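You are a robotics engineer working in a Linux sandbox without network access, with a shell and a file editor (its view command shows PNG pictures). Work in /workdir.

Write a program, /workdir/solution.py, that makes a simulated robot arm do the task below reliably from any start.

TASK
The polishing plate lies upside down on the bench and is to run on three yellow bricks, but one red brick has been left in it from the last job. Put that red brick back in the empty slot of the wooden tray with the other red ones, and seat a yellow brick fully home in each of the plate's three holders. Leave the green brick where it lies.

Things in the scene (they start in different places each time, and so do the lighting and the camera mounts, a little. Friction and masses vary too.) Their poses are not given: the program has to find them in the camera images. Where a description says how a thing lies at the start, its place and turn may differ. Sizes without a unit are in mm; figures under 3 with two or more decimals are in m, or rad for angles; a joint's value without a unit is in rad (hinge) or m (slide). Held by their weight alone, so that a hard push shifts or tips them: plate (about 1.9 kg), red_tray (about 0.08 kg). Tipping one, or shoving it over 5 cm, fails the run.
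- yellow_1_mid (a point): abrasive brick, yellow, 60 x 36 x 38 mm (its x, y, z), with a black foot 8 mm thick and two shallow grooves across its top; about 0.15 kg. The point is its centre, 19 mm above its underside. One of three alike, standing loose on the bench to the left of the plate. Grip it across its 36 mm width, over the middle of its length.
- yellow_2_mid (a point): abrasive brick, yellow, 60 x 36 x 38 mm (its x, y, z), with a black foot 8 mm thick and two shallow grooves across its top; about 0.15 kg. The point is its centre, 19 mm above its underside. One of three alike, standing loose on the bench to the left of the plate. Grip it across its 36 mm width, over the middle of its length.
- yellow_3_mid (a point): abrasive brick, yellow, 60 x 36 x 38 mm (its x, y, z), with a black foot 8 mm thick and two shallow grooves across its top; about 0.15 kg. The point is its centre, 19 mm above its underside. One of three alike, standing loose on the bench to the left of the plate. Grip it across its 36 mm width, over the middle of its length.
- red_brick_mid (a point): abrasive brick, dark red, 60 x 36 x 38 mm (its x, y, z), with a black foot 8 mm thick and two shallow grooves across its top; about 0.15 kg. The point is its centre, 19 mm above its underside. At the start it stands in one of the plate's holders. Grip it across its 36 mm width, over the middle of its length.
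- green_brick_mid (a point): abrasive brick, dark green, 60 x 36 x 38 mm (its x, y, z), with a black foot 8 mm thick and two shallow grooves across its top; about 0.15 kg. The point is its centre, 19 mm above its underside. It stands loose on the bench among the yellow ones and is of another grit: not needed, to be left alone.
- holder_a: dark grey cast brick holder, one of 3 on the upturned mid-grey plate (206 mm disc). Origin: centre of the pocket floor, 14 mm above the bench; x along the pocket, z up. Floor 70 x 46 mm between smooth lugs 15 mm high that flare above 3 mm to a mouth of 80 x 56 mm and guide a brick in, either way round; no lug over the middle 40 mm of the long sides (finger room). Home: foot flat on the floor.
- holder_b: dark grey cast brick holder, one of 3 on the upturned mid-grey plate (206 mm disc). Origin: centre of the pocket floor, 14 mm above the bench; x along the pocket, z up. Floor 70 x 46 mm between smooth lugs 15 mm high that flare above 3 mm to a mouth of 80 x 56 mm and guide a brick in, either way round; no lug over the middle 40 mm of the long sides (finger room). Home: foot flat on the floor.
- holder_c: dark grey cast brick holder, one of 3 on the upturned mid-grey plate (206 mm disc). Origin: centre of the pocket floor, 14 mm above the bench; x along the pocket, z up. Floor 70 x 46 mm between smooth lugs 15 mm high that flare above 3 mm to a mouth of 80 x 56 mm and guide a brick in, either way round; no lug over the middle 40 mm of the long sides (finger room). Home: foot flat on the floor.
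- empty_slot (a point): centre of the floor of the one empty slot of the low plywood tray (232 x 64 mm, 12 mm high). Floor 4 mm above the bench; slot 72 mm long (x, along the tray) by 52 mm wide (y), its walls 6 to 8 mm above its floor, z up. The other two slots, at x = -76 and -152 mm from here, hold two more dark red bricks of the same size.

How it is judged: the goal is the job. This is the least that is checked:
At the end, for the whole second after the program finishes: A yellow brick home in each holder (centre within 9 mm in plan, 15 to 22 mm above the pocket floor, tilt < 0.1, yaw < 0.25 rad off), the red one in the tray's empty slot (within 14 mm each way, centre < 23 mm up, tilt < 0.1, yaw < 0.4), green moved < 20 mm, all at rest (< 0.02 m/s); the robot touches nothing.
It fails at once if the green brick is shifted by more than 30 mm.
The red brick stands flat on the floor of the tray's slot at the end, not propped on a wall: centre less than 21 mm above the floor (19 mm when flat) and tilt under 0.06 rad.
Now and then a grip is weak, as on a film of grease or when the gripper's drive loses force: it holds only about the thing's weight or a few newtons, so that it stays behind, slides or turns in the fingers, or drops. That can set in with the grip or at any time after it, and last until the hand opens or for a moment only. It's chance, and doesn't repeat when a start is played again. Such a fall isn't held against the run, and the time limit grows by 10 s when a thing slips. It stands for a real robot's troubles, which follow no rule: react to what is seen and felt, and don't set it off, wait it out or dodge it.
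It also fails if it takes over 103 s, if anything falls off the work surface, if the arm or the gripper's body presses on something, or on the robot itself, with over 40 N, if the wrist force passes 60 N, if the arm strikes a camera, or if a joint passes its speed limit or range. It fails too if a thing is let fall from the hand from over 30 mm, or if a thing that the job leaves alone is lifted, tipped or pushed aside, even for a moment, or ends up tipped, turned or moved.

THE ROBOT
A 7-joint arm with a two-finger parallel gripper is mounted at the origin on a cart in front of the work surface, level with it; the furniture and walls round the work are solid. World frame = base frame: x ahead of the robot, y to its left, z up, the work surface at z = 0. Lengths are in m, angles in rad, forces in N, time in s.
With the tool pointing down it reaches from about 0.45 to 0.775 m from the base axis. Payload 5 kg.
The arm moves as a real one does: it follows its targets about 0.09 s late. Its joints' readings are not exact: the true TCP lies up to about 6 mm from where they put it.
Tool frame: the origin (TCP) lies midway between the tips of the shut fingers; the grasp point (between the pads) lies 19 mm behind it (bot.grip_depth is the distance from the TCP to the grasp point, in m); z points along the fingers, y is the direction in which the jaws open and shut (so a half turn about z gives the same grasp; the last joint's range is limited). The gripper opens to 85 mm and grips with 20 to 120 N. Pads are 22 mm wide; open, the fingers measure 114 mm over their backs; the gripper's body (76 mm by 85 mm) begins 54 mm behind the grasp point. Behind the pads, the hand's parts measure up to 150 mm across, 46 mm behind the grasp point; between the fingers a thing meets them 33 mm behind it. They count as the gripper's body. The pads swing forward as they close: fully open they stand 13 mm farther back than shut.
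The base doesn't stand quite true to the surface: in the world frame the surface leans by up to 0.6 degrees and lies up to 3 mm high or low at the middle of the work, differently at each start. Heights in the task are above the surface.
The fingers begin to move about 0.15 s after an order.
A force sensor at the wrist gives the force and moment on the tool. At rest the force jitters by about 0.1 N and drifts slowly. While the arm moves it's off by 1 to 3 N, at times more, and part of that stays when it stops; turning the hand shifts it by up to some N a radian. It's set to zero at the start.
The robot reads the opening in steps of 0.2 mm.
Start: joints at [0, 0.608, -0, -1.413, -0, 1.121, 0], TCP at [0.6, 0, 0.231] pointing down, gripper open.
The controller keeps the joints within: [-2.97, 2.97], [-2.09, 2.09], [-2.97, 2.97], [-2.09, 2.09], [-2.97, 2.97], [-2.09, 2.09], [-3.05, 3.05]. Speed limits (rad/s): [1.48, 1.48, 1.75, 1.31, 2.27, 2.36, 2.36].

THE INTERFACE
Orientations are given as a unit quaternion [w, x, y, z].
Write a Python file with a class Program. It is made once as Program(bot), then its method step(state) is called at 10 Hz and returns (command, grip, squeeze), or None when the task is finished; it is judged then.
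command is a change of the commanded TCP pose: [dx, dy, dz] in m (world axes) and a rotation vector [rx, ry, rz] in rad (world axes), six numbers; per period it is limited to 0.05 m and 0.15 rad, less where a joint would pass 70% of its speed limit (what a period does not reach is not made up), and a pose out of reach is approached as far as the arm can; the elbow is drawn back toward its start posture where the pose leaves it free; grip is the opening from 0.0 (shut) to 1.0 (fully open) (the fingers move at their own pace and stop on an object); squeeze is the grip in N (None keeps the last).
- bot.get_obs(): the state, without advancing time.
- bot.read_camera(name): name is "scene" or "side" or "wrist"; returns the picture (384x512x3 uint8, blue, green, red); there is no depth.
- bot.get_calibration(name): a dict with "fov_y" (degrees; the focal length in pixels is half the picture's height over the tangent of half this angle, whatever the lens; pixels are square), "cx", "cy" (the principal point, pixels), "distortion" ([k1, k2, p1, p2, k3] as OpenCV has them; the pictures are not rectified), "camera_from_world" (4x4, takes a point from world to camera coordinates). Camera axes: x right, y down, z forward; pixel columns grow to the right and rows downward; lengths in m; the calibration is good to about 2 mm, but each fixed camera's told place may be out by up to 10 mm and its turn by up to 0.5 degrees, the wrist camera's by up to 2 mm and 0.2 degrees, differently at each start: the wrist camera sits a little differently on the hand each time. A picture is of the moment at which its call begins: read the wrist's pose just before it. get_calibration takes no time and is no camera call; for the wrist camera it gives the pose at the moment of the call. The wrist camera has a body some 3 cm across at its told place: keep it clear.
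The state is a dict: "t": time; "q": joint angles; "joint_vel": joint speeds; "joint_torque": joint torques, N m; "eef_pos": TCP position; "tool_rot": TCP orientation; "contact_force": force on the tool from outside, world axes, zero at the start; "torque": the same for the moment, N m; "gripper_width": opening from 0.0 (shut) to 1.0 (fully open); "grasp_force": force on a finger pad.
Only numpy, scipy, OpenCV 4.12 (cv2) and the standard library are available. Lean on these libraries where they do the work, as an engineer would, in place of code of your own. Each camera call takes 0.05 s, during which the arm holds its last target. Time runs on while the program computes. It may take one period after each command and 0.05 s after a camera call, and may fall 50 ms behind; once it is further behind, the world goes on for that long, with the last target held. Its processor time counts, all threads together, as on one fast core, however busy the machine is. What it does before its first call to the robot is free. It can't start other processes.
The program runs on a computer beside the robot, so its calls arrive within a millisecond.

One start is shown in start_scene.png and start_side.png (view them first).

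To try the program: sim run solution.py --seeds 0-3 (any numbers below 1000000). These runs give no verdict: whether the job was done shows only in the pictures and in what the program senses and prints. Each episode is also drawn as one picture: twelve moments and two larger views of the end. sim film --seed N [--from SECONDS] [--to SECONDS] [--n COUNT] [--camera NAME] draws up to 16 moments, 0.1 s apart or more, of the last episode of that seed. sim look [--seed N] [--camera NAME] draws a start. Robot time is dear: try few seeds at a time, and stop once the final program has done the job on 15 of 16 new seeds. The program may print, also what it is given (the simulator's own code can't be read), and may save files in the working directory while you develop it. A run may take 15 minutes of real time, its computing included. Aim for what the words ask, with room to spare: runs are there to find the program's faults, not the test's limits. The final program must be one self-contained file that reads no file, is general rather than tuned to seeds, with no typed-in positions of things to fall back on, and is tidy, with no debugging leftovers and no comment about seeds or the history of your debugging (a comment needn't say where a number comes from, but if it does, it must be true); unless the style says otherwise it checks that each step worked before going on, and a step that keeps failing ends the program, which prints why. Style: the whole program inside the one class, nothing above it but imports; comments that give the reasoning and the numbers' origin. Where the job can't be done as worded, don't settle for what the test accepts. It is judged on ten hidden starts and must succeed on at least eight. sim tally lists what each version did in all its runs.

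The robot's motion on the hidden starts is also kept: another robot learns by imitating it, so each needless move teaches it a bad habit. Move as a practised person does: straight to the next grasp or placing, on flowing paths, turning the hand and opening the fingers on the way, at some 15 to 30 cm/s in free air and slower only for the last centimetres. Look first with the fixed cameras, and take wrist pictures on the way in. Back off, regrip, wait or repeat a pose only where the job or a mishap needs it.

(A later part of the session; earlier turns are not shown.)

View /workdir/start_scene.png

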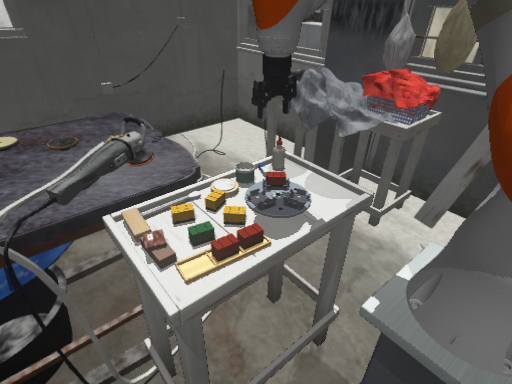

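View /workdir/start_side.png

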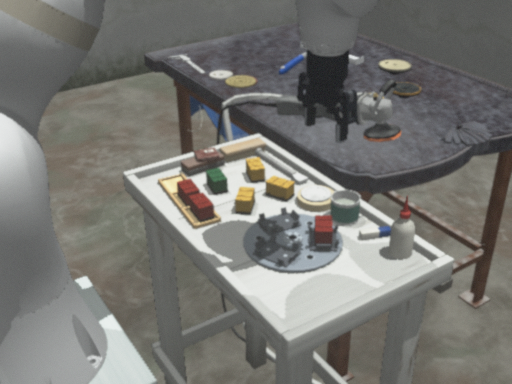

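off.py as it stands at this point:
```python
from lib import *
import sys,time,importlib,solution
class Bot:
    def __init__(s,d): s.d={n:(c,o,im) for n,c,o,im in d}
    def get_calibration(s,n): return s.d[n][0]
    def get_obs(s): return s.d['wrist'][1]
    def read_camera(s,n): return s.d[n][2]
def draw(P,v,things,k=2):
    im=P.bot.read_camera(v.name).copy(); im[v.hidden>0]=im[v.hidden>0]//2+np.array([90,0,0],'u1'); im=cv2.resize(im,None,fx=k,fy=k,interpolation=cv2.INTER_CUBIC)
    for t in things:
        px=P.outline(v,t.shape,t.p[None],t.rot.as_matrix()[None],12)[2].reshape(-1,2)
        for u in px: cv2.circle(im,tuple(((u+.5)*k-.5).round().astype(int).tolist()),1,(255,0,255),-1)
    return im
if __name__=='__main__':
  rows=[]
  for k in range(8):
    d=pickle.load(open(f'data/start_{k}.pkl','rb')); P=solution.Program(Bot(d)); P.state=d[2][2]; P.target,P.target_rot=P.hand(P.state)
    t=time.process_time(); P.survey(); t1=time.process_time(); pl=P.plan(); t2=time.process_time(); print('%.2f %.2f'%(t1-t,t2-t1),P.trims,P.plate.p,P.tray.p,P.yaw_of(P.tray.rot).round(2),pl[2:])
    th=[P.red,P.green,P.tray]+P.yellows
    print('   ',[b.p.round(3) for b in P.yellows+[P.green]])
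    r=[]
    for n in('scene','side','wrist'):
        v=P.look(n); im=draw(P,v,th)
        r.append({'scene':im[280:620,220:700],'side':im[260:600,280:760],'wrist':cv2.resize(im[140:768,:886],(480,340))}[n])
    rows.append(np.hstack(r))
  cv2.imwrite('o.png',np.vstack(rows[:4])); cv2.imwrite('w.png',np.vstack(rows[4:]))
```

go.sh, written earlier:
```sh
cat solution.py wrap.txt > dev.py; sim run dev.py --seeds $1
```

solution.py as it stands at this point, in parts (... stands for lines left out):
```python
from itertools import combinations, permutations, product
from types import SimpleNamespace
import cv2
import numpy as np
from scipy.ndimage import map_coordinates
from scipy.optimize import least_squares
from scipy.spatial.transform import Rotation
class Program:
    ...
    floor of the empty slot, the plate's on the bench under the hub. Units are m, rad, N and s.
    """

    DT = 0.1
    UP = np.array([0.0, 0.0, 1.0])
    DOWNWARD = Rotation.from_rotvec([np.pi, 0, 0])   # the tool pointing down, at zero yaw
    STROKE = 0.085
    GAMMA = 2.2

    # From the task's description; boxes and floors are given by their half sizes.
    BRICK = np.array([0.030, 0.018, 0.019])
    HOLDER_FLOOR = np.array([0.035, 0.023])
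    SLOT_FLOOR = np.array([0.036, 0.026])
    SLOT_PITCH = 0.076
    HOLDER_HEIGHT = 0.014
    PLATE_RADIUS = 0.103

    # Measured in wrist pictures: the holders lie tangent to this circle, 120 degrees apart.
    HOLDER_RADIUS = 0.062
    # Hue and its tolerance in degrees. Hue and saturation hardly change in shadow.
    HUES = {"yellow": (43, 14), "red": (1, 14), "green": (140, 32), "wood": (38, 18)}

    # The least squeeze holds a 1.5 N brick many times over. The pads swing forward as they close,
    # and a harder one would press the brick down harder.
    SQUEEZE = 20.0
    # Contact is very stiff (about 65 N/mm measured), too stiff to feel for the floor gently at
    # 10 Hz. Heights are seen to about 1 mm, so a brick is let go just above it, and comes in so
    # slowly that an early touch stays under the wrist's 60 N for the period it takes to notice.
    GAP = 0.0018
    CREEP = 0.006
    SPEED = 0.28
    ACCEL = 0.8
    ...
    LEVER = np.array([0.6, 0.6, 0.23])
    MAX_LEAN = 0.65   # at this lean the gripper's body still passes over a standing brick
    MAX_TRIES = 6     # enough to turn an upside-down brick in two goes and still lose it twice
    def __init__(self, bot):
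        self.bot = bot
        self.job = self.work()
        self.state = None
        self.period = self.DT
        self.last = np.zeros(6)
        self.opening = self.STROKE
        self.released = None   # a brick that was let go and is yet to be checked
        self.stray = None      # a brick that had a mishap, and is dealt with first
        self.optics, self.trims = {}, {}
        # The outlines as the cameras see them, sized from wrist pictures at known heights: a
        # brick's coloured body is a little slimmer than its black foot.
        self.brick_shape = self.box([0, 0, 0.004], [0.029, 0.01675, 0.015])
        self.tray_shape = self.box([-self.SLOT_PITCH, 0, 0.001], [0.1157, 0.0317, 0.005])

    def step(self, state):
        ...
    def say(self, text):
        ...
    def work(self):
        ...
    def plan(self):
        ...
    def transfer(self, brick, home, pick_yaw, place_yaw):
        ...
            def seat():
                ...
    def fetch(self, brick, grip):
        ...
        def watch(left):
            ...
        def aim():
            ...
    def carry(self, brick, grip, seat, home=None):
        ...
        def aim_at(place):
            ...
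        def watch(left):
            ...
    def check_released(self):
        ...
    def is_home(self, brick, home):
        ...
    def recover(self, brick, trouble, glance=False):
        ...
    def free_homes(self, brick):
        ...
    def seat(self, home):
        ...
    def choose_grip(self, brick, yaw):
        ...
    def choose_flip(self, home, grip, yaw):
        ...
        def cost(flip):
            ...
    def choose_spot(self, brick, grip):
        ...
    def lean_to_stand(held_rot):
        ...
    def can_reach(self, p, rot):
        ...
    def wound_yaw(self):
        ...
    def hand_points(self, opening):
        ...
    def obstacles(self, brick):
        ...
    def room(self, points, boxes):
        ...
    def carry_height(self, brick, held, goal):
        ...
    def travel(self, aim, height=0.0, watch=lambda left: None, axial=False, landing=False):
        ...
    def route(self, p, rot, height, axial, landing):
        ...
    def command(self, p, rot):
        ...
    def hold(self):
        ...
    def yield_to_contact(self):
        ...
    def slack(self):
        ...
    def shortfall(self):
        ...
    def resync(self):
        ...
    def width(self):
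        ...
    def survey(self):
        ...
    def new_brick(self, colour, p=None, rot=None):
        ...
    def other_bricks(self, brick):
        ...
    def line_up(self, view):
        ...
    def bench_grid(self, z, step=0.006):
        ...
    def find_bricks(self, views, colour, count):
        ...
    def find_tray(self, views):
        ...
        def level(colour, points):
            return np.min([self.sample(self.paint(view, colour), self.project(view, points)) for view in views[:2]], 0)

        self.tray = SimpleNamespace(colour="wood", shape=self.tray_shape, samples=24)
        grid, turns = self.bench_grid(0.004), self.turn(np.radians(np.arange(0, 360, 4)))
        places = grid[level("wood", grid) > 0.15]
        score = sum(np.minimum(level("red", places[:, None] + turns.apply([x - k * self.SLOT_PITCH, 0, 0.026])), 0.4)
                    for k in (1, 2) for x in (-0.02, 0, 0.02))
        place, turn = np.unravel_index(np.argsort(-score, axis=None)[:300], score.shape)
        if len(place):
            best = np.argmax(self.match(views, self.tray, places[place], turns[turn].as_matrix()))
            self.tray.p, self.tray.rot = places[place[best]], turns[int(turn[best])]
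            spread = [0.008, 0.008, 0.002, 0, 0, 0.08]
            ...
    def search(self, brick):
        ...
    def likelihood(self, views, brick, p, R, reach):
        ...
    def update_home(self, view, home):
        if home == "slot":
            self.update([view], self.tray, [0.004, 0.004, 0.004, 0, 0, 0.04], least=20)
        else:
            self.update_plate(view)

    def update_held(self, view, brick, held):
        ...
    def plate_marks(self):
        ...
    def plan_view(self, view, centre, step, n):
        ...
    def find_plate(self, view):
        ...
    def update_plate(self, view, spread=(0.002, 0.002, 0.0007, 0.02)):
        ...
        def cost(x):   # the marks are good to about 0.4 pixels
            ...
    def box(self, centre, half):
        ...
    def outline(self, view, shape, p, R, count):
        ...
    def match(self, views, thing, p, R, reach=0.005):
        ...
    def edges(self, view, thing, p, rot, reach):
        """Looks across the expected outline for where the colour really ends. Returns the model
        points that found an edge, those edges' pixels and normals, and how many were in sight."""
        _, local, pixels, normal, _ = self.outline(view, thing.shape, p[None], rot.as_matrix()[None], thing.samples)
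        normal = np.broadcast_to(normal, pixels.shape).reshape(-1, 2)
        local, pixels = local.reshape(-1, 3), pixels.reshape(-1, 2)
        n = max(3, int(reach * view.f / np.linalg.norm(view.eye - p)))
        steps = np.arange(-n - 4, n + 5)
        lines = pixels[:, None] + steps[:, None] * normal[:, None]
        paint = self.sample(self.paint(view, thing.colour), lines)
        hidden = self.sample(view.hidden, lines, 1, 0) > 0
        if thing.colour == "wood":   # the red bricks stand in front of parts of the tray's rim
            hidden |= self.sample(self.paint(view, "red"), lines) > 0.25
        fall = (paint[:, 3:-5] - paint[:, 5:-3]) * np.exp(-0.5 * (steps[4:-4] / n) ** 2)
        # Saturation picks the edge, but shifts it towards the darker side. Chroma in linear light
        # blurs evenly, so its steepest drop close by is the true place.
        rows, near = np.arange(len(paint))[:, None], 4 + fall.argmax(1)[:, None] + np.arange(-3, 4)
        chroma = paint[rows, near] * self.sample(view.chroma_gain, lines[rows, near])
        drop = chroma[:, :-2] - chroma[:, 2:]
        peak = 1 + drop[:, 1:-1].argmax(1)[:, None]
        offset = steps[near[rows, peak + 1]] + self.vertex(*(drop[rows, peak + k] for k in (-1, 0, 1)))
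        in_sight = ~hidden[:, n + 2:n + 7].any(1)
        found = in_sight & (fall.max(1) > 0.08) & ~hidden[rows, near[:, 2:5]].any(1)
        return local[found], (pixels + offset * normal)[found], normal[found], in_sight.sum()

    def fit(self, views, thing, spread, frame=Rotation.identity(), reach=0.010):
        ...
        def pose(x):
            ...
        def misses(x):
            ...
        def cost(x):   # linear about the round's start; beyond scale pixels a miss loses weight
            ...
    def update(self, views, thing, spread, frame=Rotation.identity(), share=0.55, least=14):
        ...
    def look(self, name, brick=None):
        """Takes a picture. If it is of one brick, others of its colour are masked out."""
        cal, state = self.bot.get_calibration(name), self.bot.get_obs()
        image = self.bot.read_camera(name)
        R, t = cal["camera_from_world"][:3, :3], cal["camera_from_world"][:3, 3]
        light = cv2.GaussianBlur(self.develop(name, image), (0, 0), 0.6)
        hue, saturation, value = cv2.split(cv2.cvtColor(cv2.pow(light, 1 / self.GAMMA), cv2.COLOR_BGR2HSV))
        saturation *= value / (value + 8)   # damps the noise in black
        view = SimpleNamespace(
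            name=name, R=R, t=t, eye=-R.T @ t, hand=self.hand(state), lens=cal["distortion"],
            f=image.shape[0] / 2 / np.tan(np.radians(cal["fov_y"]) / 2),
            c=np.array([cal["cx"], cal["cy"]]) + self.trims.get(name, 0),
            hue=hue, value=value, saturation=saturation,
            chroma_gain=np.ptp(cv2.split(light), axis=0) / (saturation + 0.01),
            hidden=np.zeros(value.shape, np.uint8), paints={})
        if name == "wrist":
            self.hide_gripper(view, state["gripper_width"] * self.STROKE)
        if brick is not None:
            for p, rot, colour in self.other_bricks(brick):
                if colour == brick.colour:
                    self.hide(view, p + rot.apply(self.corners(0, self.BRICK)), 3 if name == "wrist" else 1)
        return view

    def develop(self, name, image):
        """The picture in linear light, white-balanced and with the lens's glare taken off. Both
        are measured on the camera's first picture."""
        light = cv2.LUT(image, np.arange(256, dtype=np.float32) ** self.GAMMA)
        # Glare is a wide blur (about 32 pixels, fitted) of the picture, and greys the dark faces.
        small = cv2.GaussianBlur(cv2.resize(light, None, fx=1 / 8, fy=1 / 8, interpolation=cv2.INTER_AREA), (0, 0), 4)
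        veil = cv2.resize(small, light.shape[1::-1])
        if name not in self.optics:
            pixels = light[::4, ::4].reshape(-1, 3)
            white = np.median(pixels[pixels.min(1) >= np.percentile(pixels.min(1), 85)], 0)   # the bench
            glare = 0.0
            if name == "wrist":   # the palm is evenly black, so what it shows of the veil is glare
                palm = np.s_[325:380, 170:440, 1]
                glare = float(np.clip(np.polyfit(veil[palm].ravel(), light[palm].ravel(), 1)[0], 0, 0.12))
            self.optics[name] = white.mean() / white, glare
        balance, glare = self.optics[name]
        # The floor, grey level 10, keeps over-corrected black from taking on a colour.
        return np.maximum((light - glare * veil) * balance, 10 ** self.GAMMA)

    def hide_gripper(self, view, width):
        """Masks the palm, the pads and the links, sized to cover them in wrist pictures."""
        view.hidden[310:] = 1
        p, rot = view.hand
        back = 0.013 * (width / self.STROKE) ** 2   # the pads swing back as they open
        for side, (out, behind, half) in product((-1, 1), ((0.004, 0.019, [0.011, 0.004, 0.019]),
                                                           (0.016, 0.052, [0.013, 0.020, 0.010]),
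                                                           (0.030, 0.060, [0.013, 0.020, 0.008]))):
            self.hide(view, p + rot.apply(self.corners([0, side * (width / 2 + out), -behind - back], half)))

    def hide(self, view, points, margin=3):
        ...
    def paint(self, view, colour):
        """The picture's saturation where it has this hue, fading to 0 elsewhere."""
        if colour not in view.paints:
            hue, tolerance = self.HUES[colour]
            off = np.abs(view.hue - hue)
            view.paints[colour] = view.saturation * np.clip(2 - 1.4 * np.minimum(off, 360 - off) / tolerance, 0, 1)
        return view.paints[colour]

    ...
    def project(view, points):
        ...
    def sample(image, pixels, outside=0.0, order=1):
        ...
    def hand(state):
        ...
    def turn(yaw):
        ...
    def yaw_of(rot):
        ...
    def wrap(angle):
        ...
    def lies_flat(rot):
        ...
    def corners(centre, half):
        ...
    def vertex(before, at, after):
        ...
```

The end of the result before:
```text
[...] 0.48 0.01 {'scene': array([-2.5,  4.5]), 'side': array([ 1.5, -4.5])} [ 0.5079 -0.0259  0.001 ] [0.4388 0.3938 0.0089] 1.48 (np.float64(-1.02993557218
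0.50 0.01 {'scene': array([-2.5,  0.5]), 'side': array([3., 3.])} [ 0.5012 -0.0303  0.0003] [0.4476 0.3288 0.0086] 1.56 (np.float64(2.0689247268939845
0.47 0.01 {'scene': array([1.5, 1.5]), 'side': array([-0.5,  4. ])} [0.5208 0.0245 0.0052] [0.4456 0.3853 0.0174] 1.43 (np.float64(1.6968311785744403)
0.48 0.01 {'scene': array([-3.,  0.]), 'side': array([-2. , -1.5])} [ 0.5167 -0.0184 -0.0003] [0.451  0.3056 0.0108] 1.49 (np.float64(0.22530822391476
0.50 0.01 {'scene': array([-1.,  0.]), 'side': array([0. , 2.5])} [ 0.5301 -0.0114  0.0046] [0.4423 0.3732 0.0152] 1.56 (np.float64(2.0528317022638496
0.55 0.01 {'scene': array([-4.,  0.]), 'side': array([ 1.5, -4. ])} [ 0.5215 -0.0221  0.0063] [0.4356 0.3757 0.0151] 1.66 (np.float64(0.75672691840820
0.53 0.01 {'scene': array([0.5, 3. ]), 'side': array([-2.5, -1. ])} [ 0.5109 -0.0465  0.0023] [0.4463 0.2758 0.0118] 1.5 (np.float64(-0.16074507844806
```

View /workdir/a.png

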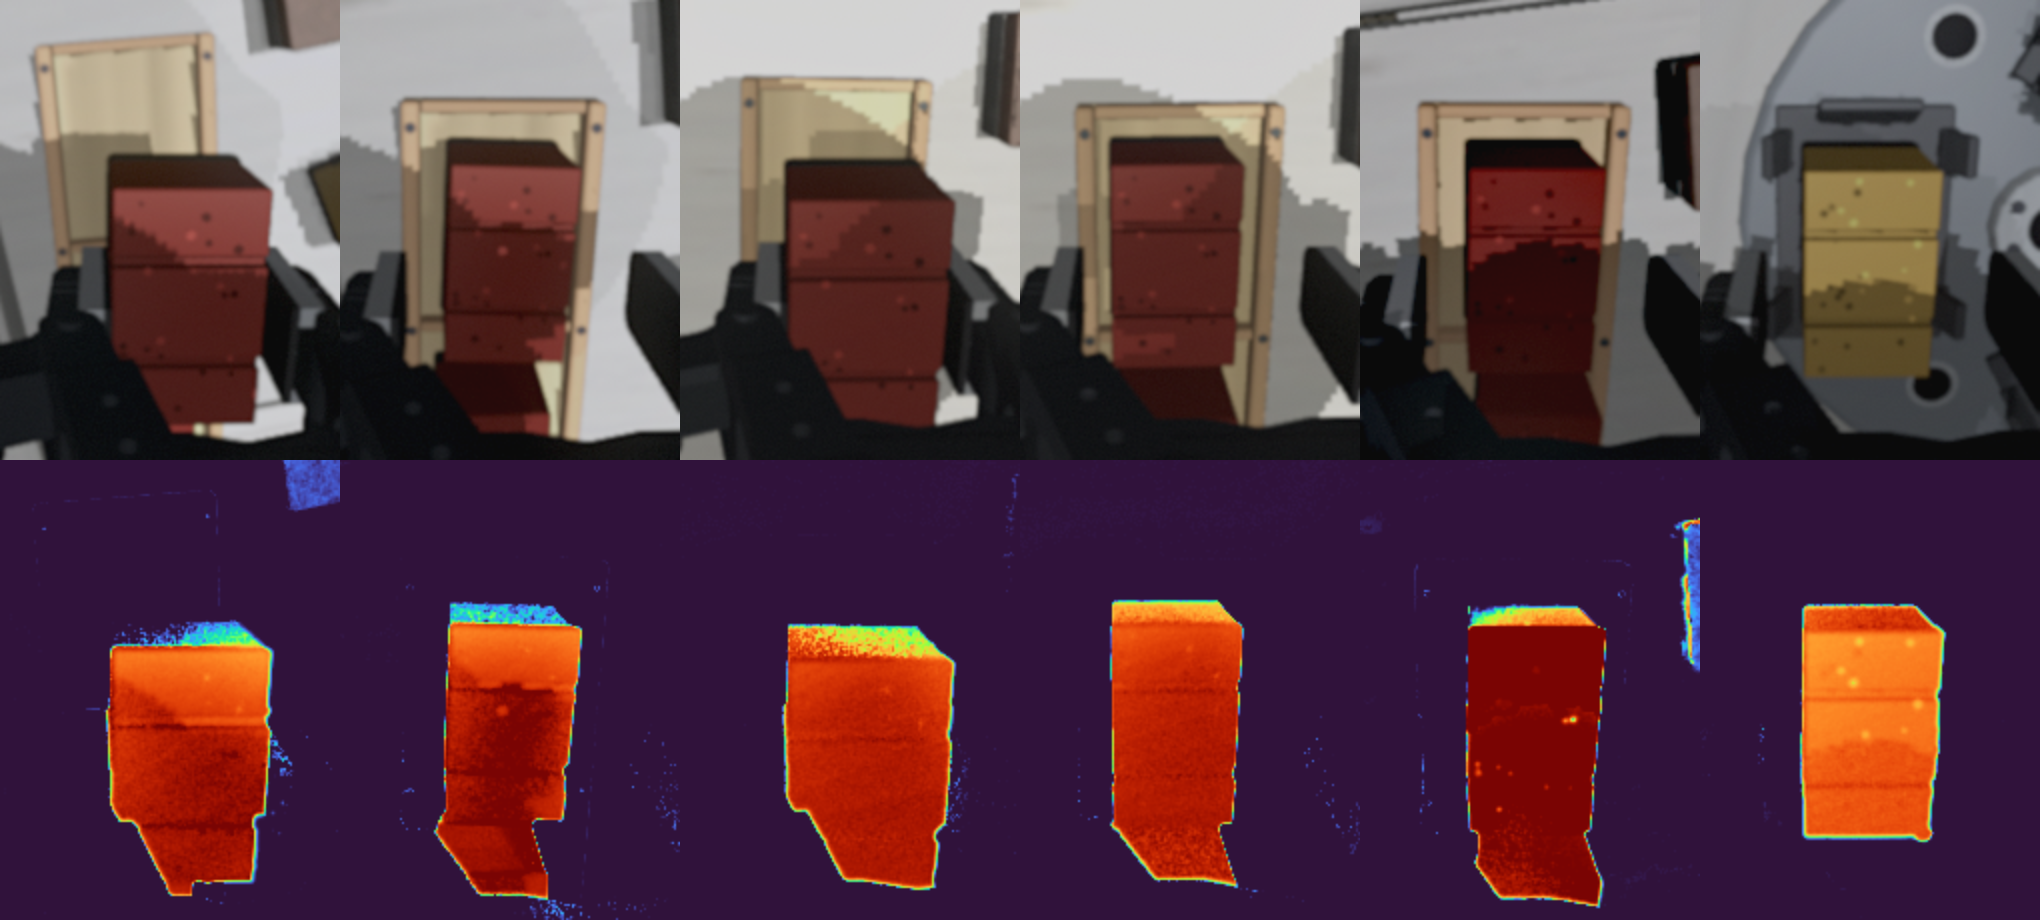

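```bash
cd /workdir; python3 - <<'E'
s=open('solution.py').read()
def rep(a,b):
    global s
    assert s.count(a)==1,a
    s=s.replace(a,b)
a=s.index('    def develop('); b=s.index("    def hide_gripper(")
s=s[:a]+s[b:]
a=s.index('        light = cv2.GaussianBlur(self.develop'); b=s.index("        view = SimpleNamespace(\n            name=name")
s=s[:a]+'''        if name not in self.white:   # the brightest parts of the first picture are the white bench
            pixels = image[::4, ::4].reshape(-1, 3)
            white = np.median(pixels[pixels.min(1) >= np.percentile(pixels.min(1), 85)], 0)
            self.white[name] = (white.mean() / white).astype(np.float32)
        image = image * self.white[name]
        hue, saturation, value = cv2.split(cv2.cvtColor(cv2.GaussianBlur(image, (0, 0), 0.6), cv2.COLOR_BGR2HSV))
        saturation *= value / (value + 8)   # damps the noise in black
        light = cv2.GaussianBlur(cv2.pow(image, 2.2), (0, 0), 0.6)   # undoes the usual gamma
'''+s[b:]
rep("self.optics, self.trims","self.white, self.trims"); rep("    GAMMA = 2.2\n","")
rep('''    # Hue and its tolerance in degrees. Hue and saturation hardly change in shadow.
    HUES = {"yellow": (43, 14), "red": (1, 14), "green": (140, 32), "wood": (38, 18)}
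''','''    # Hue in degrees, and how far off it a pixel stops counting; it fades over the last 10 degrees.
    # Hue and saturation hardly change in shadow, but glare from the tray turns dark red to 18.
    HUES = {"yellow": (43, 20), "red": (3, 25), "green": (140, 40), "wood": (40, 22)}
''')
rep("np.clip(2 - 1.4 * np.minimum(off, 360 - off) / tolerance, 0, 1)","np.clip((tolerance - np.minimum(off, 360 - off)) / 10, 0, 1)")
rep('''        fall = (paint[:, 3:-5] - paint[:, 5:-3]) *''','''        # Glare can halve the saturation of a dark red face; capped, the step to it is no edge.
        level = np.minimum(paint, 0.28) if thing.colour == "red" else paint
        fall = (level[:, 3:-5] - level[:, 5:-3]) *''')
open('solution.py','w').write(s)
E
python3 cal.py 509f 6fe2 7048 27b1 2090 0eed ea38 | grep -v plate.*\]$ | sed 's/plate([0-9]) \[[^]]*\]//' | cut -c1-150;  OMP_NUM_THREADS=1 python3 off.py | grep scene | cut -c1-150
```

```text
509f
1.1  | red [516.   61.4] base 15.2 58/59
1.3  | red [516.3  61.3] base 15.4 72/72
2.4  | held -5.7
3.3 | held -6.7 | wood [439.1 366. ] base 6.4 68/70
3.8 | held -5.9 | wood [440.2 365.5] base 6.8 83/84
5.1 | red [439.4 364.1] base 10.5 41/72 | wood [440.7 364.5] base 7.2 88/88
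6.3 | red [439.3 363.2] base 6.0 72/72 | wood [440.1 365.3] base 7.4 68/72
7.3 | wood [441.  364.8] base 6.0 121/122
7.6 | yellow [516.9 202.7] base 0.3 65/72
8.7 | held -9.0
9.8  | held -9.0
11.0  | yellow [587.3 -22.5] base 17.3 69/72
12.4
12.6 | yellow [538.5 334.3] base 2.1 59/65 | wood [440.5 366.6] base 9.2 45/45
13.8 | held -9.1 | wood [440.1 365.3] base 9.0 0/0
14.9  | held -9.0
16.3  | yellow [516.7  62.9] base 17.5 70/72
17.2 | yellow [600.3 213.5] base 0.8 54/66
18.3 | held -9.3
19.7  | held -9.7
21.1  | yellow [479.5 -39.7] base 17.2 69/72
0.009070063999999878
6fe2
2.1  | red [476.1 -43.6] base 16.5 63/66
2.4  | red [476.6 -42.6] base 18.7 72/72
3.5  | held -7.7
4.7 | held -8.5
5.3 | held -7.8 | wood [444.4 370.1] base 7.7 78/78
6.5 | red [439.9 371.5] base 10.0 61/72 | wood [444.5 369.7] base 8.4 86/86
7.5 | yellow [540.8 260.8] base 3.1 59/72
7.7 | yellow [633.  197.1] base 2.7 70/72
8.9 | held -8.9
9.9  | held -9.6
11.4  | yellow [583.7 -44.5] base 18.3 71/72
12.5  | yellow [551.6 146.6] base 3.6 59/65
13.6  | held -8.4
14.1  | held -8.3
15.5  | yellow [531.5  50.8] base 17.7 72/72
16.5 | yellow [540.  262.2] base 3.9 63/65
17.7 | held -8.8
19.1  | held -8.7
20.6  | yellow [476.3 -40.8] base 18.1 71/72
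0.010979744000000125
7048
1.3  | red [566.8 -67.8] base 19.6 71/72
1.4  | red [567.1 -67.8] base 19.8 72/72
2.6  | held -8.5
4.0 | held -9.4
4.5 | held -8.5 | wood [438.3 375.4] base 12.4 83/84
5.8 | red [438.4 372. ] base 11.7 53/72 | wood [438.5 375.2] base 12.5 87/87
6.3 | red [438.3 372.2] base 12.4 68/72 | wood [438.1 375.9] base 13.4 56/56
6.5 | yellow [531.1 300.3] base 6.5 66/72 | wood [437.4 376.2] base 11.2 71/71
7.7 | held -9.0 | wood [437.6 376.2] base 12.6 47/65
9.1  | held -7.9
10.6  | yellow [465.7 -38.6] base 19.8 71/72
11.6
11.9 | yellow [637.7 195.7] base 1.8 67/72
13.0 | held -9.9
14.2  | held -9.1
15.6  | yellow [567.8 -66. ] base 19.4 71/72
16.8  | yellow [551.3 199. ] base 6.6 59/66
18.0 | held -9.2
18.6  | held -8.9
20.1  | yellow [538.2  37.4] base 19.8 71/72
0.008960672999999808
27b1
1.5  | red [455.9 -58. ] base 12.3 71/72
1.8  | red [456.5 -57.9] base 11.9 72/72
2.9  | held -10.8
4.9 | held -10.7 | wood [441.9 390.5] base 7.8 48/48
5.3 | held -10.3 | wood [443.3 389.5] base 6.0 79/79
7.0 | red [444.5 390.9] base 10.5 59/72 | wood [446.1 389.3] base 8.7 88/88
7.8 | yellow [627.8 321.7] base 2.3 62/72
8.1 | yellow [627.2 322.2] base 2.2 70/72
9.1 | held -11.4
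10.3 | held -11.8
10.7  | held -12.2
12.6  | yellow [506.8  34.7] base 15.3 71/72
13.6 | yellow [638.8 217.8] base 2.9 72/72
14.0 | yellow [639.3 217.4] base 2.2 69/72
15.0 | held -10.3
16.0 | held -10.8
16.3  | held -10.7
0.011239183999999902
2090
1.1  | red [529.9 -79.7] base 11.5 70/72
1.4  | red [530.5 -79.4] base 11.9 72/72
2.4  | held -9.3
3.7 | held -9.3 | wood [453.4 305.9] base 10.2 29/43
4.1 | held -9.3 | wood [452.1 307.4] base 6.7 83/85
5.5 | red [449.4 305.7] base 7.7 55/72 | wood [452.1 306.9] base 7.4 87/87
6.2 | wood [449.2 307.8] base 8.0 53/56
6.5 | yellow [633.5 305.6] base 0.9 57/72
7.6 | held -9.3
9.3  | held -9.2
10.5  | yellow [532.3 -78. ] base 12.6 70/72
11.8  | yellow [559.7 177.5] base 1.4 68/72
12.9 | held -9.3
13.6  | held -8.6
15.0  | yellow [564.   22.4] base 14.0 72/72
16.0 | yellow [634.5 203.3] base 2.1 60/61
17.1 | held -9.5
18.5  | held -8.6
19.9  | yellow [456.1   0.1] base 13.1 70/72
0.007241293000000759
0eed
1.1  | red [507.2  51.6] base 16.5 58/59
1.4  | red [507.6  51.5] base 16.9 72/72
2.4  | held -7.8
3.4 | held -7.1 | wood [435.2 359.9] base 6.1 80/80
3.9 | held -8.3 | wood [436.9 357.8] base 4.4 79/80
5.2 | red [438.4 358.7] base 10.7 52/72 | wood [436.8 357.6] base 7.6 86/86
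5.9 | yellow [545.4 293.6] base 4.3 49/49
6.2 | yellow [626.6 303.4] base 3.1 68/72
7.3 | held -8.5
8.7  | held -8.4
10.1  | yellow [581.9 -29.2] base 17.7 72/72
10.9
11.1 | yellow [623.6 192. ] base 2.2 72/72
12.3 | held -7.8
13.3  | held -7.6
14.7  | yellow [506.8  50.2] base 17.3 72/72
15.6
15.9 | yellow [543.  294.4] base 0.5 60/72
17.0 | held -9.1
18.7  | held -8.8
20.1  | yellow [477.5 -51.2] base 17.4 72/72
0.0074458630000000525
ea38
1.4  | red [ 503.1 -107.6] base 16.3 72/72
2.5  | held -5.1
3.7 | held -4.4 | wood [448.1 274.6] base 8.0 66/80
4.2 | held -4.9 | wood [448.8 273.5] base 9.0 83/83
5.5 | red [448.2 273.7] base 13.0 59/72 | wood [448.7 273.5] base 10.7 86/87
6.2 | wood [448.1 274.3] base 7.4 85/85
6.5 | yellow [603.2 195.4] base 6.2 72/72
7.6 | held -8.9
8.5  | held -8.8
9.9  | yellow [570.8 -26.5] base 17.7 72/72
10.8 | yellow [547.8 140.6] base 2.2 72/72
11.9 | held -10.2
13.0 | held -9.8
14.4  | yellow [465.1  -8.9] base 16.7 70/72
15.7
15.9 | yellow [623.3 301.4] base 5.3 72/72
17.1 | held -9.8
18.9  | held -9.6
20.4  | yellow [ 501.8 -107.4] base 16.1 72/72
0.00911586299999989
0.46 0.01 {'scene': array([-2.5,  2. ]), 'side': array([4.5, 5. ])} [0.5206 0.0314 0.004 ] [0.4354 0.3486 0.0143] 1.58 (np.float64(1.2385287425904197)
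0.52 0.01 {'scene': array([-2. ,  4.5]), 'side': array([ 1.5, -4.5])} [ 0.5079 -0.0259  0.001 ] [0.4391 0.3947 0.0086] 1.48 (np.float64(-1.03274212564
0.47 0.01 {'scene': array([-2.5,  0.5]), 'side': array([2.5, 3. ])} [ 0.5012 -0.0304  0.0002] [0.448  0.3285 0.0086] 1.56 (np.float64(2.0600674115755)
0.47 0.01 {'scene': array([1.5, 1.5]), 'side': array([-1.,  4.])} [0.5208 0.0245 0.0052] [0.4469 0.3848 0.0176] 1.42 (np.float64(1.6816919202568266), 
0.52 0.01 {'scene': array([-3. , -0.5]), 'side': array([-2. , -1.5])} [ 0.5167 -0.0184 -0.0003] [0.451  0.3059 0.0105] 1.49 (np.float64(0.216599070914
0.45 0.01 {'scene': array([-1. , -0.5]), 'side': array([0. , 2.5])} [ 0.53   -0.0114  0.0046] [0.4419 0.3731 0.0139] 1.56 (np.float64(2.05507348157901
0.44 0.01 {'scene': array([-4. , -0.5]), 'side': array([ 1. , -3.5])} [ 0.5215 -0.0221  0.0065] [0.4354 0.3761 0.0152] 1.67 (np.float64(0.764789727703
0.46 0.01 {'scene': array([0.5, 3.5]), 'side': array([-3. , -0.5])} [ 0.5111 -0.0464  0.0032] [0.447  0.2751 0.0118] 1.5 (np.float64(-0.13495545133307
```

```bash
cd /workdir; sed -i 's/\[0.1157, 0.0317, 0.005\]/[0.1156, 0.0316, 0.005]/; s/\[0.004, 0.004, 0.004, 0, 0, 0.04\], least=20/[0.004, 0.004, 0.003, 0, 0, 0.04], least=20/; s/spread = \[0.008, 0.008, 0.002, 0, 0, 0.08\]/spread = [0.008, 0.008, 0.0005, 0, 0, 0.08]/' solution.py; sh go.sh 10-17 | grep -v drawn
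```

```text
seed 10: ran (21.52 s, 0.32 s of it while the program computed)
  peaks (forces smoothed over 0.04 s; joint_speed as a share of its limit): {'wrist_N': 5.22, 'joint_speed': 0.55}
  printed:
    /workdir/data/run_31d4.pkl
      5.9 s:   home? slot True off [-0.2  0.6  1.7] yaw -0.00 tilt 0.02
     10.4 s:   home? 0 True off [0.6 0.1 0.2] yaw -0.01 tilt 0.02
     14.7 s:   home? 1 True off [-0.1 -0.4 -0.3] yaw 0.00 tilt 0.01
     19.9 s:   home? 2 True off [ 0.3  0.4 -0.8] yaw -0.01 tilt 0.01
     20.2 s: done: all four bricks were seen home
seed 11: ran (22.16 s, 0.36 s of it while the program computed)
  peaks (forces smoothed over 0.04 s; joint_speed as a share of its limit): {'wrist_N': 8.45, 'joint_speed': 0.61}
  printed:
    /workdir/data/run_3c6a.pkl
      4.5 s:   update failed: red[0.006, 0.0015, 0.006, 0, 0.05, 0]
      4.5 s:   update failed: wood[0.004, 0.004, 0.003, 0, 0, 0.04]
      6.1 s:   home? slot True off [ 0.6  0.1 -0.8] yaw -0.02 tilt 0.01
     11.0 s:   home? 2 True off [-1.3 -0.7  1.4] yaw 0.01 tilt 0.01
     15.4 s:   home? 0 True off [-0.3  1.1  0.1] yaw -0.00 tilt 0.01
     20.5 s:   home? 1 True off [ 1.1 -1.1  0.6] yaw -0.00 tilt 0.01
     20.9 s: done: all four bricks were seen home
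seed 12: ran (22.08 s, 0.28 s of it while the program computed)
  peaks (forces smoothed over 0.04 s; joint_speed as a share of its limit): {'wrist_N': 5.26, 'joint_speed': 0.63}
  printed:
    /workdir/data/run_b105.pkl
      5.8 s:   home? slot True off [-0.5 -0.   0.5] yaw -0.02 tilt 0.01
     10.1 s:   home? 1 True off [ 0.4 -0.5 -0.9] yaw -0.01 tilt 0.01
     15.5 s:   home? 0 True off [0.3 0.6 0.2] yaw -0.01 tilt 0.01
     20.4 s:   home? 2 True off [-1.4  0.2 -0.2] yaw -0.01 tilt 0.01
     20.8 s: done: all four bricks were seen home
seed 13: ran (23.11 s, 0.31 s of it while the program computed)
  peaks (forces smoothed over 0.04 s; joint_speed as a share of its limit): {'wrist_N': 6.0, 'joint_speed': 0.63}
  printed:
    /workdir/data/run_6d09.pkl
      4.2 s:   update failed: red[0.006, 0.0015, 0.006, 0, 0.05, 0]
      5.9 s:   home? slot True off [-0.6 -0.2  2.7] yaw -0.01 tilt 0.02
     10.8 s:   home? 0 True off [-0.   0.   0.5] yaw -0.00 tilt 0.01
     15.5 s:   home? 1 True off [-0.  -0.4  0.7] yaw -0.00 tilt 0.01
     21.5 s:   home? 2 True off [-0.2  0.   0.1] yaw 0.00 tilt 0.01
     21.8 s: done: all four bricks were seen home
seed 14: ran (21.48 s, 0.28 s of it while the program computed)
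  peaks (forces smoothed over 0.04 s; joint_speed as a share of its limit): {'wrist_N': 5.91, 'joint_speed': 0.54}
  printed:
    /workdir/data/run_7a13.pkl
      5.3 s:   home? slot True off [-0.7  0.3  1.6] yaw -0.00 tilt 0.01
     10.0 s:   home? 1 True off [ 0.2 -0.5 -1.1] yaw -0.00 tilt 0.01
     14.6 s:   home? 0 True off [-0.   0.4  1.3] yaw -0.00 tilt 0.01
     19.8 s:   home? 2 True off [-0.3  0.1  0.1] yaw -0.00 tilt 0.01
     20.2 s: done: all four bricks were seen home
seed 15: ran (22.72 s, 0.38 s of it while the program computed)
  peaks (forces smoothed over 0.04 s; joint_speed as a share of its limit): {'wrist_N': 7.63, 'joint_speed': 0.6}
  printed:
    /workdir/data/run_6f1f.pkl
      4.7 s:   update failed: red[0.006, 0.0015, 0.006, 0, 0.05, 0]
      4.7 s:   update failed: wood[0.004, 0.004, 0.003, 0, 0, 0.04]
      6.3 s:   home? slot True off [ 0.7  0.  -0.5] yaw -0.02 tilt 0.03
     11.4 s:   home? 1 True off [ 1.4 -1.6  0. ] yaw 0.02 tilt 0.01
     12.0 s:   update failed: yellow[0.005, 0.005, 0.002, 0, 0, 0.15]
     15.7 s:   home? 2 True off [-2.  -1.7 -1.2] yaw -0.01 tilt 0.01
     21.1 s:   home? 0 True off [0.8 0.6 1.6] yaw -0.01 tilt 0.01
     21.4 s: done: all four bricks were seen home
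seed 16: ran (22.32 s, 0.33 s of it while the program computed)
  peaks (forces smoothed over 0.04 s; joint_speed as a share of its limit): {'wrist_N': 5.62, 'joint_speed': 0.61}
  printed:
    /workdir/data/run_a7ca.pkl
      5.7 s:   home? slot True off [-0.2  0.2  0.9] yaw -0.02 tilt 0.02
      7.9 s:   slid [ 0.4 -0.5  4.6] rot 0.0
     10.8 s:   home? 1 True off [ 0.4 -0.3 -0.7] yaw -0.01 tilt 0.01
     15.2 s:   home? 2 True off [-0.7 -0.2  0.2] yaw 0.01 tilt 0.01
     20.7 s:   home? 0 True off [ 0.3 -0.1 -0.4] yaw -0.01 tilt 0.01
     21.0 s: done: all four bricks were seen home
seed 17: ran (21.58 s, 0.38 s of it while the program computed)
  peaks (forces smoothed over 0.04 s; joint_speed as a share of its limit): {'wrist_N': 5.92, 'joint_speed': 0.61}
  printed:
    /workdir/data/run_aebd.pkl
      5.8 s:   home? slot True off [0.  0.9 0.8] yaw -0.00 tilt 0.02
     10.6 s:   home? 2 True off [-0.4  0.3 -0.7] yaw -0.00 tilt 0.01
     14.6 s:   home? 0 True off [0.3 0.  0.4] yaw -0.01 tilt 0.01
     19.9 s:   home? 1 True off [ 0.3 -0.6 -1. ] yaw -0.02 tilt 0.00
     20.3 s: done: all four bricks were seen home
8 run
```

```bash
cd /workdir; cat > fault.txt <<'E'

_B2 = Program
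class Program(_B2):
    n=0; mode=None
    def carry(s,*a,**k):
        s.n+=1; s.mode=FAULTS.get(s.n); s.p0=s.target.copy(); s.k=0
        if s.mode: s.say('  FAULT %s'%(s.mode,))
        r=yield from super().carry(*a,**k); s.mode=None; return r
    def step(s,st):
        st=dict(st); force=None
        if s.mode=='weak' and s.opening==0: st['grasp_force']=2.
        if s.mode=='stay' and s.opening==0 and st['eef_pos'][2]<s.p0[2]+.03: st['gripper_width']=35.5/85; st['grasp_force']=20.2
        if isinstance(s.mode,float) and np.linalg.norm((st['eef_pos']-s.p0)[:2])>s.mode:
            s.k+=1
            if s.k<=3: force=40/85; st['gripper_width']=35.5/85; st['grasp_force']=20.2
            elif s.k==4: st['gripper_width']=.3
        r=super().step(st)
        if s.mode=='stay' and s.opening==0 and st['eef_pos'][2]<s.p0[2]+.015: force=38/85
        if r and force: r=(r[0],force,r[2])
        return r
E
cat > gof.sh <<'E'
(cat solution.py wrap.txt; echo "FAULTS=$2"; cat fault.txt) > devf.py; sim run devf.py --seeds $1
E
sh gof.sh 20 "{1:'stay',2:'weak',4:'stay',6:0.06}"
```

```text
seed 20: ran (34.61 s, 0.66 s of it while the program computed)
  peaks (forces smoothed over 0.04 s; joint_speed as a share of its limit): {'wrist_N': 7.57, 'joint_speed': 0.54}
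  printed:
    /workdir/data/run_cc6c.pkl
      3.0 s:   FAULT stay
      3.2 s:   slid [-2.9  0.7 20.9] rot 0.0
      3.4 s:   slid [-4.4  0.5 14.1] rot 0.0
      4.2 s: the red brick was slipping and was put back
      4.5 s:   home? slot False off [-377.3 -154.3   10.7] yaw 0.23 tilt 0.00
      5.5 s:   FAULT weak
      6.3 s: the red brick was slipping and was put back
      7.0 s:   home? slot False off [-377.3 -153.9   10.7] yaw 0.23 tilt 0.00
     11.4 s:   home? slot True off [0.3 0.1 2.2] yaw -0.00 tilt 0.01
     12.9 s:   FAULT stay
     13.2 s:   slid [ 0.5 -0.8 21.5] rot 0.0
     13.4 s:   slid [ 1.8 -0.7 15.7] rot 0.0
     14.2 s: the yellow brick was slipping and was put back
     14.4 s:   home? 0 False off [351.5 -20.5 -16. ] yaw -0.47 tilt 0.00
     14.4 s:   home? 1 False off [-247.2 -201.2  -16. ] yaw 0.58 tilt 0.00
     14.4 s:   home? 2 False off [-104.3  407.7  -16. ] yaw -1.52 tilt 0.00
     18.5 s:   home? 1 True off [ 0.3 -0.6 -0.9] yaw -0.00 tilt 0.01
     20.6 s:   FAULT 0.06
     21.9 s: the yellow brick slipped out of the fingers
     22.8 s:   home? 0 False off [ 91.  -43.5 -13.6] yaw 0.01 tilt 0.00
     22.8 s:   home? 2 False off [ 45.8 193.6 -13.6] yaw -1.04 tilt 0.00
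     22.8 s:   grip [0, 0, 0.008] open 0.046 direct True cost 0.40 axis [ 0.  0. -1.] brick [0.609 0.045 0.025] up [0. 0. 1.]
     26.9 s:   home? 0 True off [-0.2  0.4  0.7] yaw -0.01 tilt 0.01
     33.0 s:   home? 2 True off [-0.4  0.3 -0.2] yaw -0.00 tilt 0.01
     33.3 s: done: all four bricks were seen home
seed 20 drawn, picture: /workdir/pics/film_31_20.png
1 run
```

```bash
cd /workdir; python3 - <<'E'
s=open('fault.txt').read()
s=s.replace("        if s.mode: s.say","""        if s.mode=='drop':
            s.mode=None
        if FAULTS.get('drop') and len(a)>3 and not hasattr(a[0],'dropped') and a[0].colour in FAULTS['drop']:
            a[0].dropped=1; s.mode=float(np.random.default_rng().uniform(.12,.9)*np.linalg.norm((a[2]()[0]-s.target)[:2]))
        if s.mode: s.say""")
open('fault.txt','w').write(s)
w=open('wrap.txt').read()
w=w.replace("        s.say('  home?","        if np.linalg.norm(b.p-p)<.03: s.say('  home?")
w+='''    def search(s,b):
        r=super().search(b); s.say('  search %s p %s up %s'%(r,b.p.round(3),b.rot.apply(s.UP).round(2))); return r
'''
open('wrap.txt','w').write(w)
E
sh gof.sh 21-24 "{'drop':('red','yellow')}"
```

```text
seed 21: ran (55.53 s, 2.52 s of it while the program computed)
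  peaks (forces smoothed over 0.04 s; joint_speed as a share of its limit): {'wrist_N': 7.75, 'joint_speed': 0.61}
  printed:
    /workdir/data/run_07b0.pkl
      2.4 s:   FAULT 0.27151637087593666
      4.2 s:   update failed: red[0.006, 0.0015, 0.006, 0, 0.05, 0]
      4.5 s: the red brick slipped out of the fingers
      4.7 s:   update failed: red[0.005, 0.005, 0.001, 0, 0, 0.2]
      5.7 s:   search True p [0.447 0.319 0.046] up [0.19 0.87 0.46]
      5.7 s:   home? slot False off [-12.   -6.2  16.5] yaw -0.17 tilt 1.09
      5.7 s:   grip [0, 0, 0.008] open 0.056 direct False cost 2.09 axis [-0.09 -0.31 -0.95] brick [0.447 0.319 0.046] up [0.19 0.87 0.46]
     10.2 s:   slid [0.3 0.  1.4] rot 0.76
     12.6 s:   slid [-0.1  0.2  0.2] rot 0.76
     13.6 s: the red brick was set down to be gripped afresh
     15.8 s:   search True p [0.575 0.268 0.024] up [0. 0. 1.]
     20.2 s:   home? slot True off [ 0.3 -0.   1.1] yaw 0.01 tilt 0.02
     22.0 s:   FAULT 0.11920536942767837
     23.6 s: the yellow brick slipped out of the fingers
     24.5 s:   search True p [0.603 0.117 0.025] up [0. 0. 1.]
     28.8 s:   home? 2 True off [-0.1  0.5 -0.5] yaw -0.00 tilt 0.00
     30.9 s:   FAULT 0.023300382577879506
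     32.0 s: the yellow brick slipped out of the fingers
     32.9 s:   search True p [0.557 0.134 0.025] up [0. 0. 1.]
     32.9 s:   grip [0, 0, 0.008] open 0.080 direct False cost 1.16 axis [ 0.  0. -1.] brick [0.557 0.134 0.025] up [0. 0. 1.]
     37.6 s: the yellow brick was set down to be gripped afresh
     38.8 s:   search True p [0.586 0.127 0.024] up [0. 0. 1.]
     43.8 s:   home? 0 True off [ 1.2 -2.6 -1.6] yaw -0.02 tilt 0.01
     46.1 s:   FAULT 0.1647606626803457
     47.8 s: the yellow brick slipped out of the fingers
     48.6 s:   search True p [0.506 0.093 0.029] up [0.11 0.29 0.95]
     48.6 s:   grip [0, 0, -0.002] open 0.056 direct True cost 0.52 axis [-0.09 -0.29 -0.95] brick [0.506 0.093 0.029] up [0.11 0.29 0.95]
     53.8 s:   home? 1 True off [-0.2 -0.4  0.7] yaw -0.00 tilt 0.00
     54.2 s: done: all four bricks were seen home
seed 22: stopped at 3.94 s: the force at the wrist passed 60 N (3.94 s, 0.39 s of it while the program computed)
  peaks (forces smoothed over 0.04 s; joint_speed as a share of its limit): {'wrist_N': 70.63, 'joint_speed': 0.62}
  printed:
    /workdir/data/run_0b93.pkl
      2.1 s:   FAULT 0.20187728919872297
seed 23: ran (61.45 s, 2.6 s of it while the program computed)
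  peaks (forces smoothed over 0.04 s; joint_speed as a share of its limit): {'wrist_N': 47.36, 'joint_speed': 0.7}
  printed:
    /workdir/data/run_20b1.pkl
      2.4 s:   FAULT 0.2117416444029409
      4.4 s: the red brick slipped out of the fingers
      5.3 s:   search True p [0.518 0.262 0.039] up [ 0.21  0.77 -0.6 ]
      5.3 s:   grip [-0.011, 0, -0.002] open 0.070 direct False cost 7.33 axis [ 0.42 -0.29 -0.86] brick [0.518 0.262 0.039] up [ 0.21  0.77 -0.6 ]
      8.4 s:   slid [ 0.6  0.2 -0.8] rot 1.96
     11.1 s:   slid [-0.1 -0.   0.1] rot 1.96
     12.0 s: the red brick was set down to be gripped afresh
     14.2 s:   search True p [0.419 0.127 0.024] up [ 0.09  1.   -0.02]
     14.2 s:   grip [0, 0, -0.002] open 0.080 direct False cost 3.39 axis [-0.11 -0.6  -0.79] brick [0.419 0.127 0.024] up [ 0.09  1.   -0.02]
     17.7 s:   slid [0.2 0.2 0.1] rot 0.94
     20.7 s:   slid [0.  0.1 0. ] rot 0.94
     21.7 s: the red brick was set down to be gripped afresh
     23.9 s:   search True p [0.42  0.12  0.024] up [0. 0. 1.]
     30.0 s:   home? slot True off [-0.3 -0.6  0.7] yaw -0.00 tilt 0.01
     32.0 s:   FAULT 0.13029673924299656
     33.5 s: the yellow brick slipped out of the fingers
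     34.4 s:   search True p [0.61  0.08  0.032] up [0.12 0.23 0.97]
     34.4 s:   grip [0, 0, 0.008] open 0.056 direct True cost 0.16 axis [-0.15 -0.29 -0.95] brick [0.61  0.08  0.032] up [0.12 0.23 0.97]
     37.1 s:   slid [ 0.4  0.2 -0.8] rot -0.06
     37.9 s:   slid [-0.   0.   0.3] rot -0.06
     39.1 s:   home? 2 True off [ 0.3 -0.3  1.1] yaw -0.00 tilt 0.00
     41.0 s:   FAULT 0.08974647597146272
     42.2 s:   slid [0.  0.2 7.1] rot 0.0
     42.5 s: the yellow brick slipped out of the fingers
     43.1 s:   update failed: yellow[0.005, 0.005, 0.001, 0, 0, 0.2]
     44.0 s:   search True p [0.519 0.066 0.048] up [ 0.04 -0.34  0.94]
     44.0 s:   home? 0 False off [-2.8 -1.7  6.9] yaw 0.25 tilt 0.35
     44.0 s:   grip [-0.011, 0, 0.008] open 0.056 direct True cost 0.72 axis [-0.15  0.29 -0.95] brick [0.519 0.066 0.048] up [ 0.04 -0.34  0.94]
     46.6 s:   slid [0.  0.  0.4] rot -0.12
     47.5 s:   slid [-0.1 -0.1 -0.1] rot -0.12
     48.8 s:   home? 0 True off [-0.5  0.4 -1. ] yaw 0.00 tilt 0.01
     51.0 s:   FAULT 0.186527683664023
     52.9 s: the yellow brick slipped out of the fingers
     53.4 s:   update failed: yellow[0.005, 0.005, 0.001, 0, 0, 0.2]
     54.2 s:   search True p [ 0.483 -0.031  0.046] up [-0.37 -0.28  0.89]
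     54.2 s:   home? 1 False off [-2.5  4.5  5.3] yaw -0.11 tilt 0.48
     54.2 s:   grip [0, 0, -0.002] open 0.056 direct True cost 0.91 axis [ 0.19  0.51 -0.84] brick [ 0.483 -0.031  0.046] up [-0.37 -0.28  0.89]
     57.3 s:   slid [ 0.4  0.2 -0.7] rot -0.3
     58.5 s:   slid [-0.1 -0.1  0. ] rot -0.3
     59.7 s:   home? 1 True off [ 0.3 -1.   1. ] yaw 0.01 tilt 0.01
     60.1 s: done: all four bricks were seen home
seed 24: ran (70.04 s, 3.29 s of it while the program computed)
  peaks (forces smoothed over 0.04 s; joint_speed as a share of its limit): {'wrist_N': 6.65, 'joint_speed': 0.7}
  printed:
    /workdir/data/run_eb08.pkl
      0.0 s:   update failed: wood[0.008, 0.008, 0.0005, 0, 0, 0.08]
      2.9 s:   FAULT 0.2078989985440027
      4.7 s: the red brick slipped out of the fingers
      5.6 s:   search True p [0.523 0.27  0.022] up [0.93 0.36 0.05]
      5.6 s:   grip [-0.011, 0, 0.008] open 0.080 direct False cost 3.26 axis [-0.56 -0.23 -0.8 ] brick [0.523 0.27  0.022] up [0.93 0.36 0.05]
      9.4 s:   slid [ 1.5 -1.6  0.4] rot 0.87
     12.7 s:   slid [-0.4  0.1 -0.3] rot 0.87
     13.6 s: the red brick was set down to be gripped afresh
     15.8 s:   search True p [0.62  0.087 0.022] up [0. 0. 1.]
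     15.8 s:   grip [0, 0, -0.002] open 0.056 direct True cost 0.50 axis [ 0.  0. -1.] brick [0.62  0.087 0.022] up [0. 0. 1.]
     22.4 s:   home? slot True off [-0.3  1.3 -0.3] yaw -0.00 tilt 0.02
     22.7 s:   update failed: yellow[0.005, 0.005, 0.002, 0, 0, 0.15]
     23.0 s:   update failed: yellow[0.005, 0.005, 0.002, 0, 0, 0.15]
     23.0 s: the yellow brick is not where it was expected
     23.9 s:   search True p [0.566 0.31  0.023] up [0. 0. 1.]
     23.9 s:   grip [0, 0, 0.008] open 0.046 direct True cost 0.40 axis [ 0.  0. -1.] brick [0.566 0.31  0.023] up [0. 0. 1.]
     26.3 s:   FAULT 0.1982151183940739
     28.1 s: the yellow brick slipped out of the fingers
     28.5 s:   update failed: yellow[0.005, 0.005, 0.001, 0, 0, 0.2]
     29.5 s:   search True p [ 0.589 -0.003  0.043] up [-0.01 -0.25  0.97]
     29.5 s:   home? 0 False off [11.9 -2.9  8.4] yaw -0.02 tilt 0.26
     29.5 s:   grip [0, 0, 0.008] open 0.056 direct True cost 0.17 axis [ 0.01  0.32 -0.95] brick [ 0.589 -0.003  0.043] up [-0.01 -0.25  0.97]
     31.9 s:   slid [ 0.  -1.5 -0. ] rot 0.07
     32.6 s:   slid [ 0.2 -0.3 -0.7] rot 0.07
     33.9 s:   home? 0 True off [-0.2  0.7  0.1] yaw -0.00 tilt 0.02
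     35.8 s:   FAULT 0.09661871035414236
     37.3 s: the yellow brick slipped out of the fingers
     37.6 s:   update failed: yellow[0.005, 0.005, 0.001, 0, 0, 0.2]
     38.5 s:   search True p [0.526 0.124 0.022] up [0. 0. 1.]
     38.5 s:   grip [-0.011, 0, 0.008] open 0.056 direct True cost 0.60 axis [ 0.  0. -1.] brick [0.526 0.124 0.022] up [0. 0. 1.]
     43.2 s:   home? 1 True off [ 0.8 -0.3 -0.1] yaw -0.03 tilt 0.01
     45.9 s:   FAULT 0.15044867919277388
     47.5 s: the yellow brick slipped out of the fingers
     47.8 s:   update failed: yellow[0.005, 0.005, 0.001, 0, 0, 0.2]
     48.8 s:   search True p [ 0.5   -0.075  0.033] up [-0.49 -0.87  0.  ]
     48.8 s:   home? 2 False off [ 2.7 -2.  -1.8] yaw -0.02 tilt 1.57
     48.8 s:   grip [-0.011, 0, -0.002] open 0.080 direct False cost 3.91 axis [ 0.3   0.53 -0.8 ] brick [ 0.5   -0.075  0.033] up [-0.49 -0.87  0.  ]
     52.7 s:   slid [ 0.3 -1.4  0.7] rot 0.92
     56.0 s:   slid [-0.2 -0.1 -0. ] rot 0.92
     56.5 s: the yellow brick was set down to be gripped afresh
     58.7 s:   search True p [0.615 0.12  0.031] up [-0.33 -0.18  0.93]
     58.7 s:   grip [0, 0, 0.008] open 0.056 direct True cost 0.11 axis [ 0.32  0.18 -0.93] brick [0.615 0.12  0.031] up [-0.33 -0.18  0.93]
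     61.8 s: the yellow brick measures 39.0 mm in the fingers
     63.3 s:   search True p [0.61  0.121 0.03 ] up [-0.31 -0.    0.95]
     63.3 s:   grip [0, 0, 0.008] open 0.056 direct True cost 0.10 axis [ 0.32  0.   -0.95] brick [0.61  0.121 0.03 ] up [-0.31 -0.    0.95]
     68.4 s:   home? 2 True off [-0.8 -0.7 -1.6] yaw -0.00 tilt 0.01
     68.7 s: done: all four bricks were seen home
seed 21 drawn, picture: /workdir/pics/film_35_21.png
seed 22 drawn, picture: /workdir/pics/film_35_22.png
seed 23 drawn, picture: /workdir/pics/film_35_23.png
seed 24 drawn, picture: /workdir/pics/film_35_24.png
4 run
```

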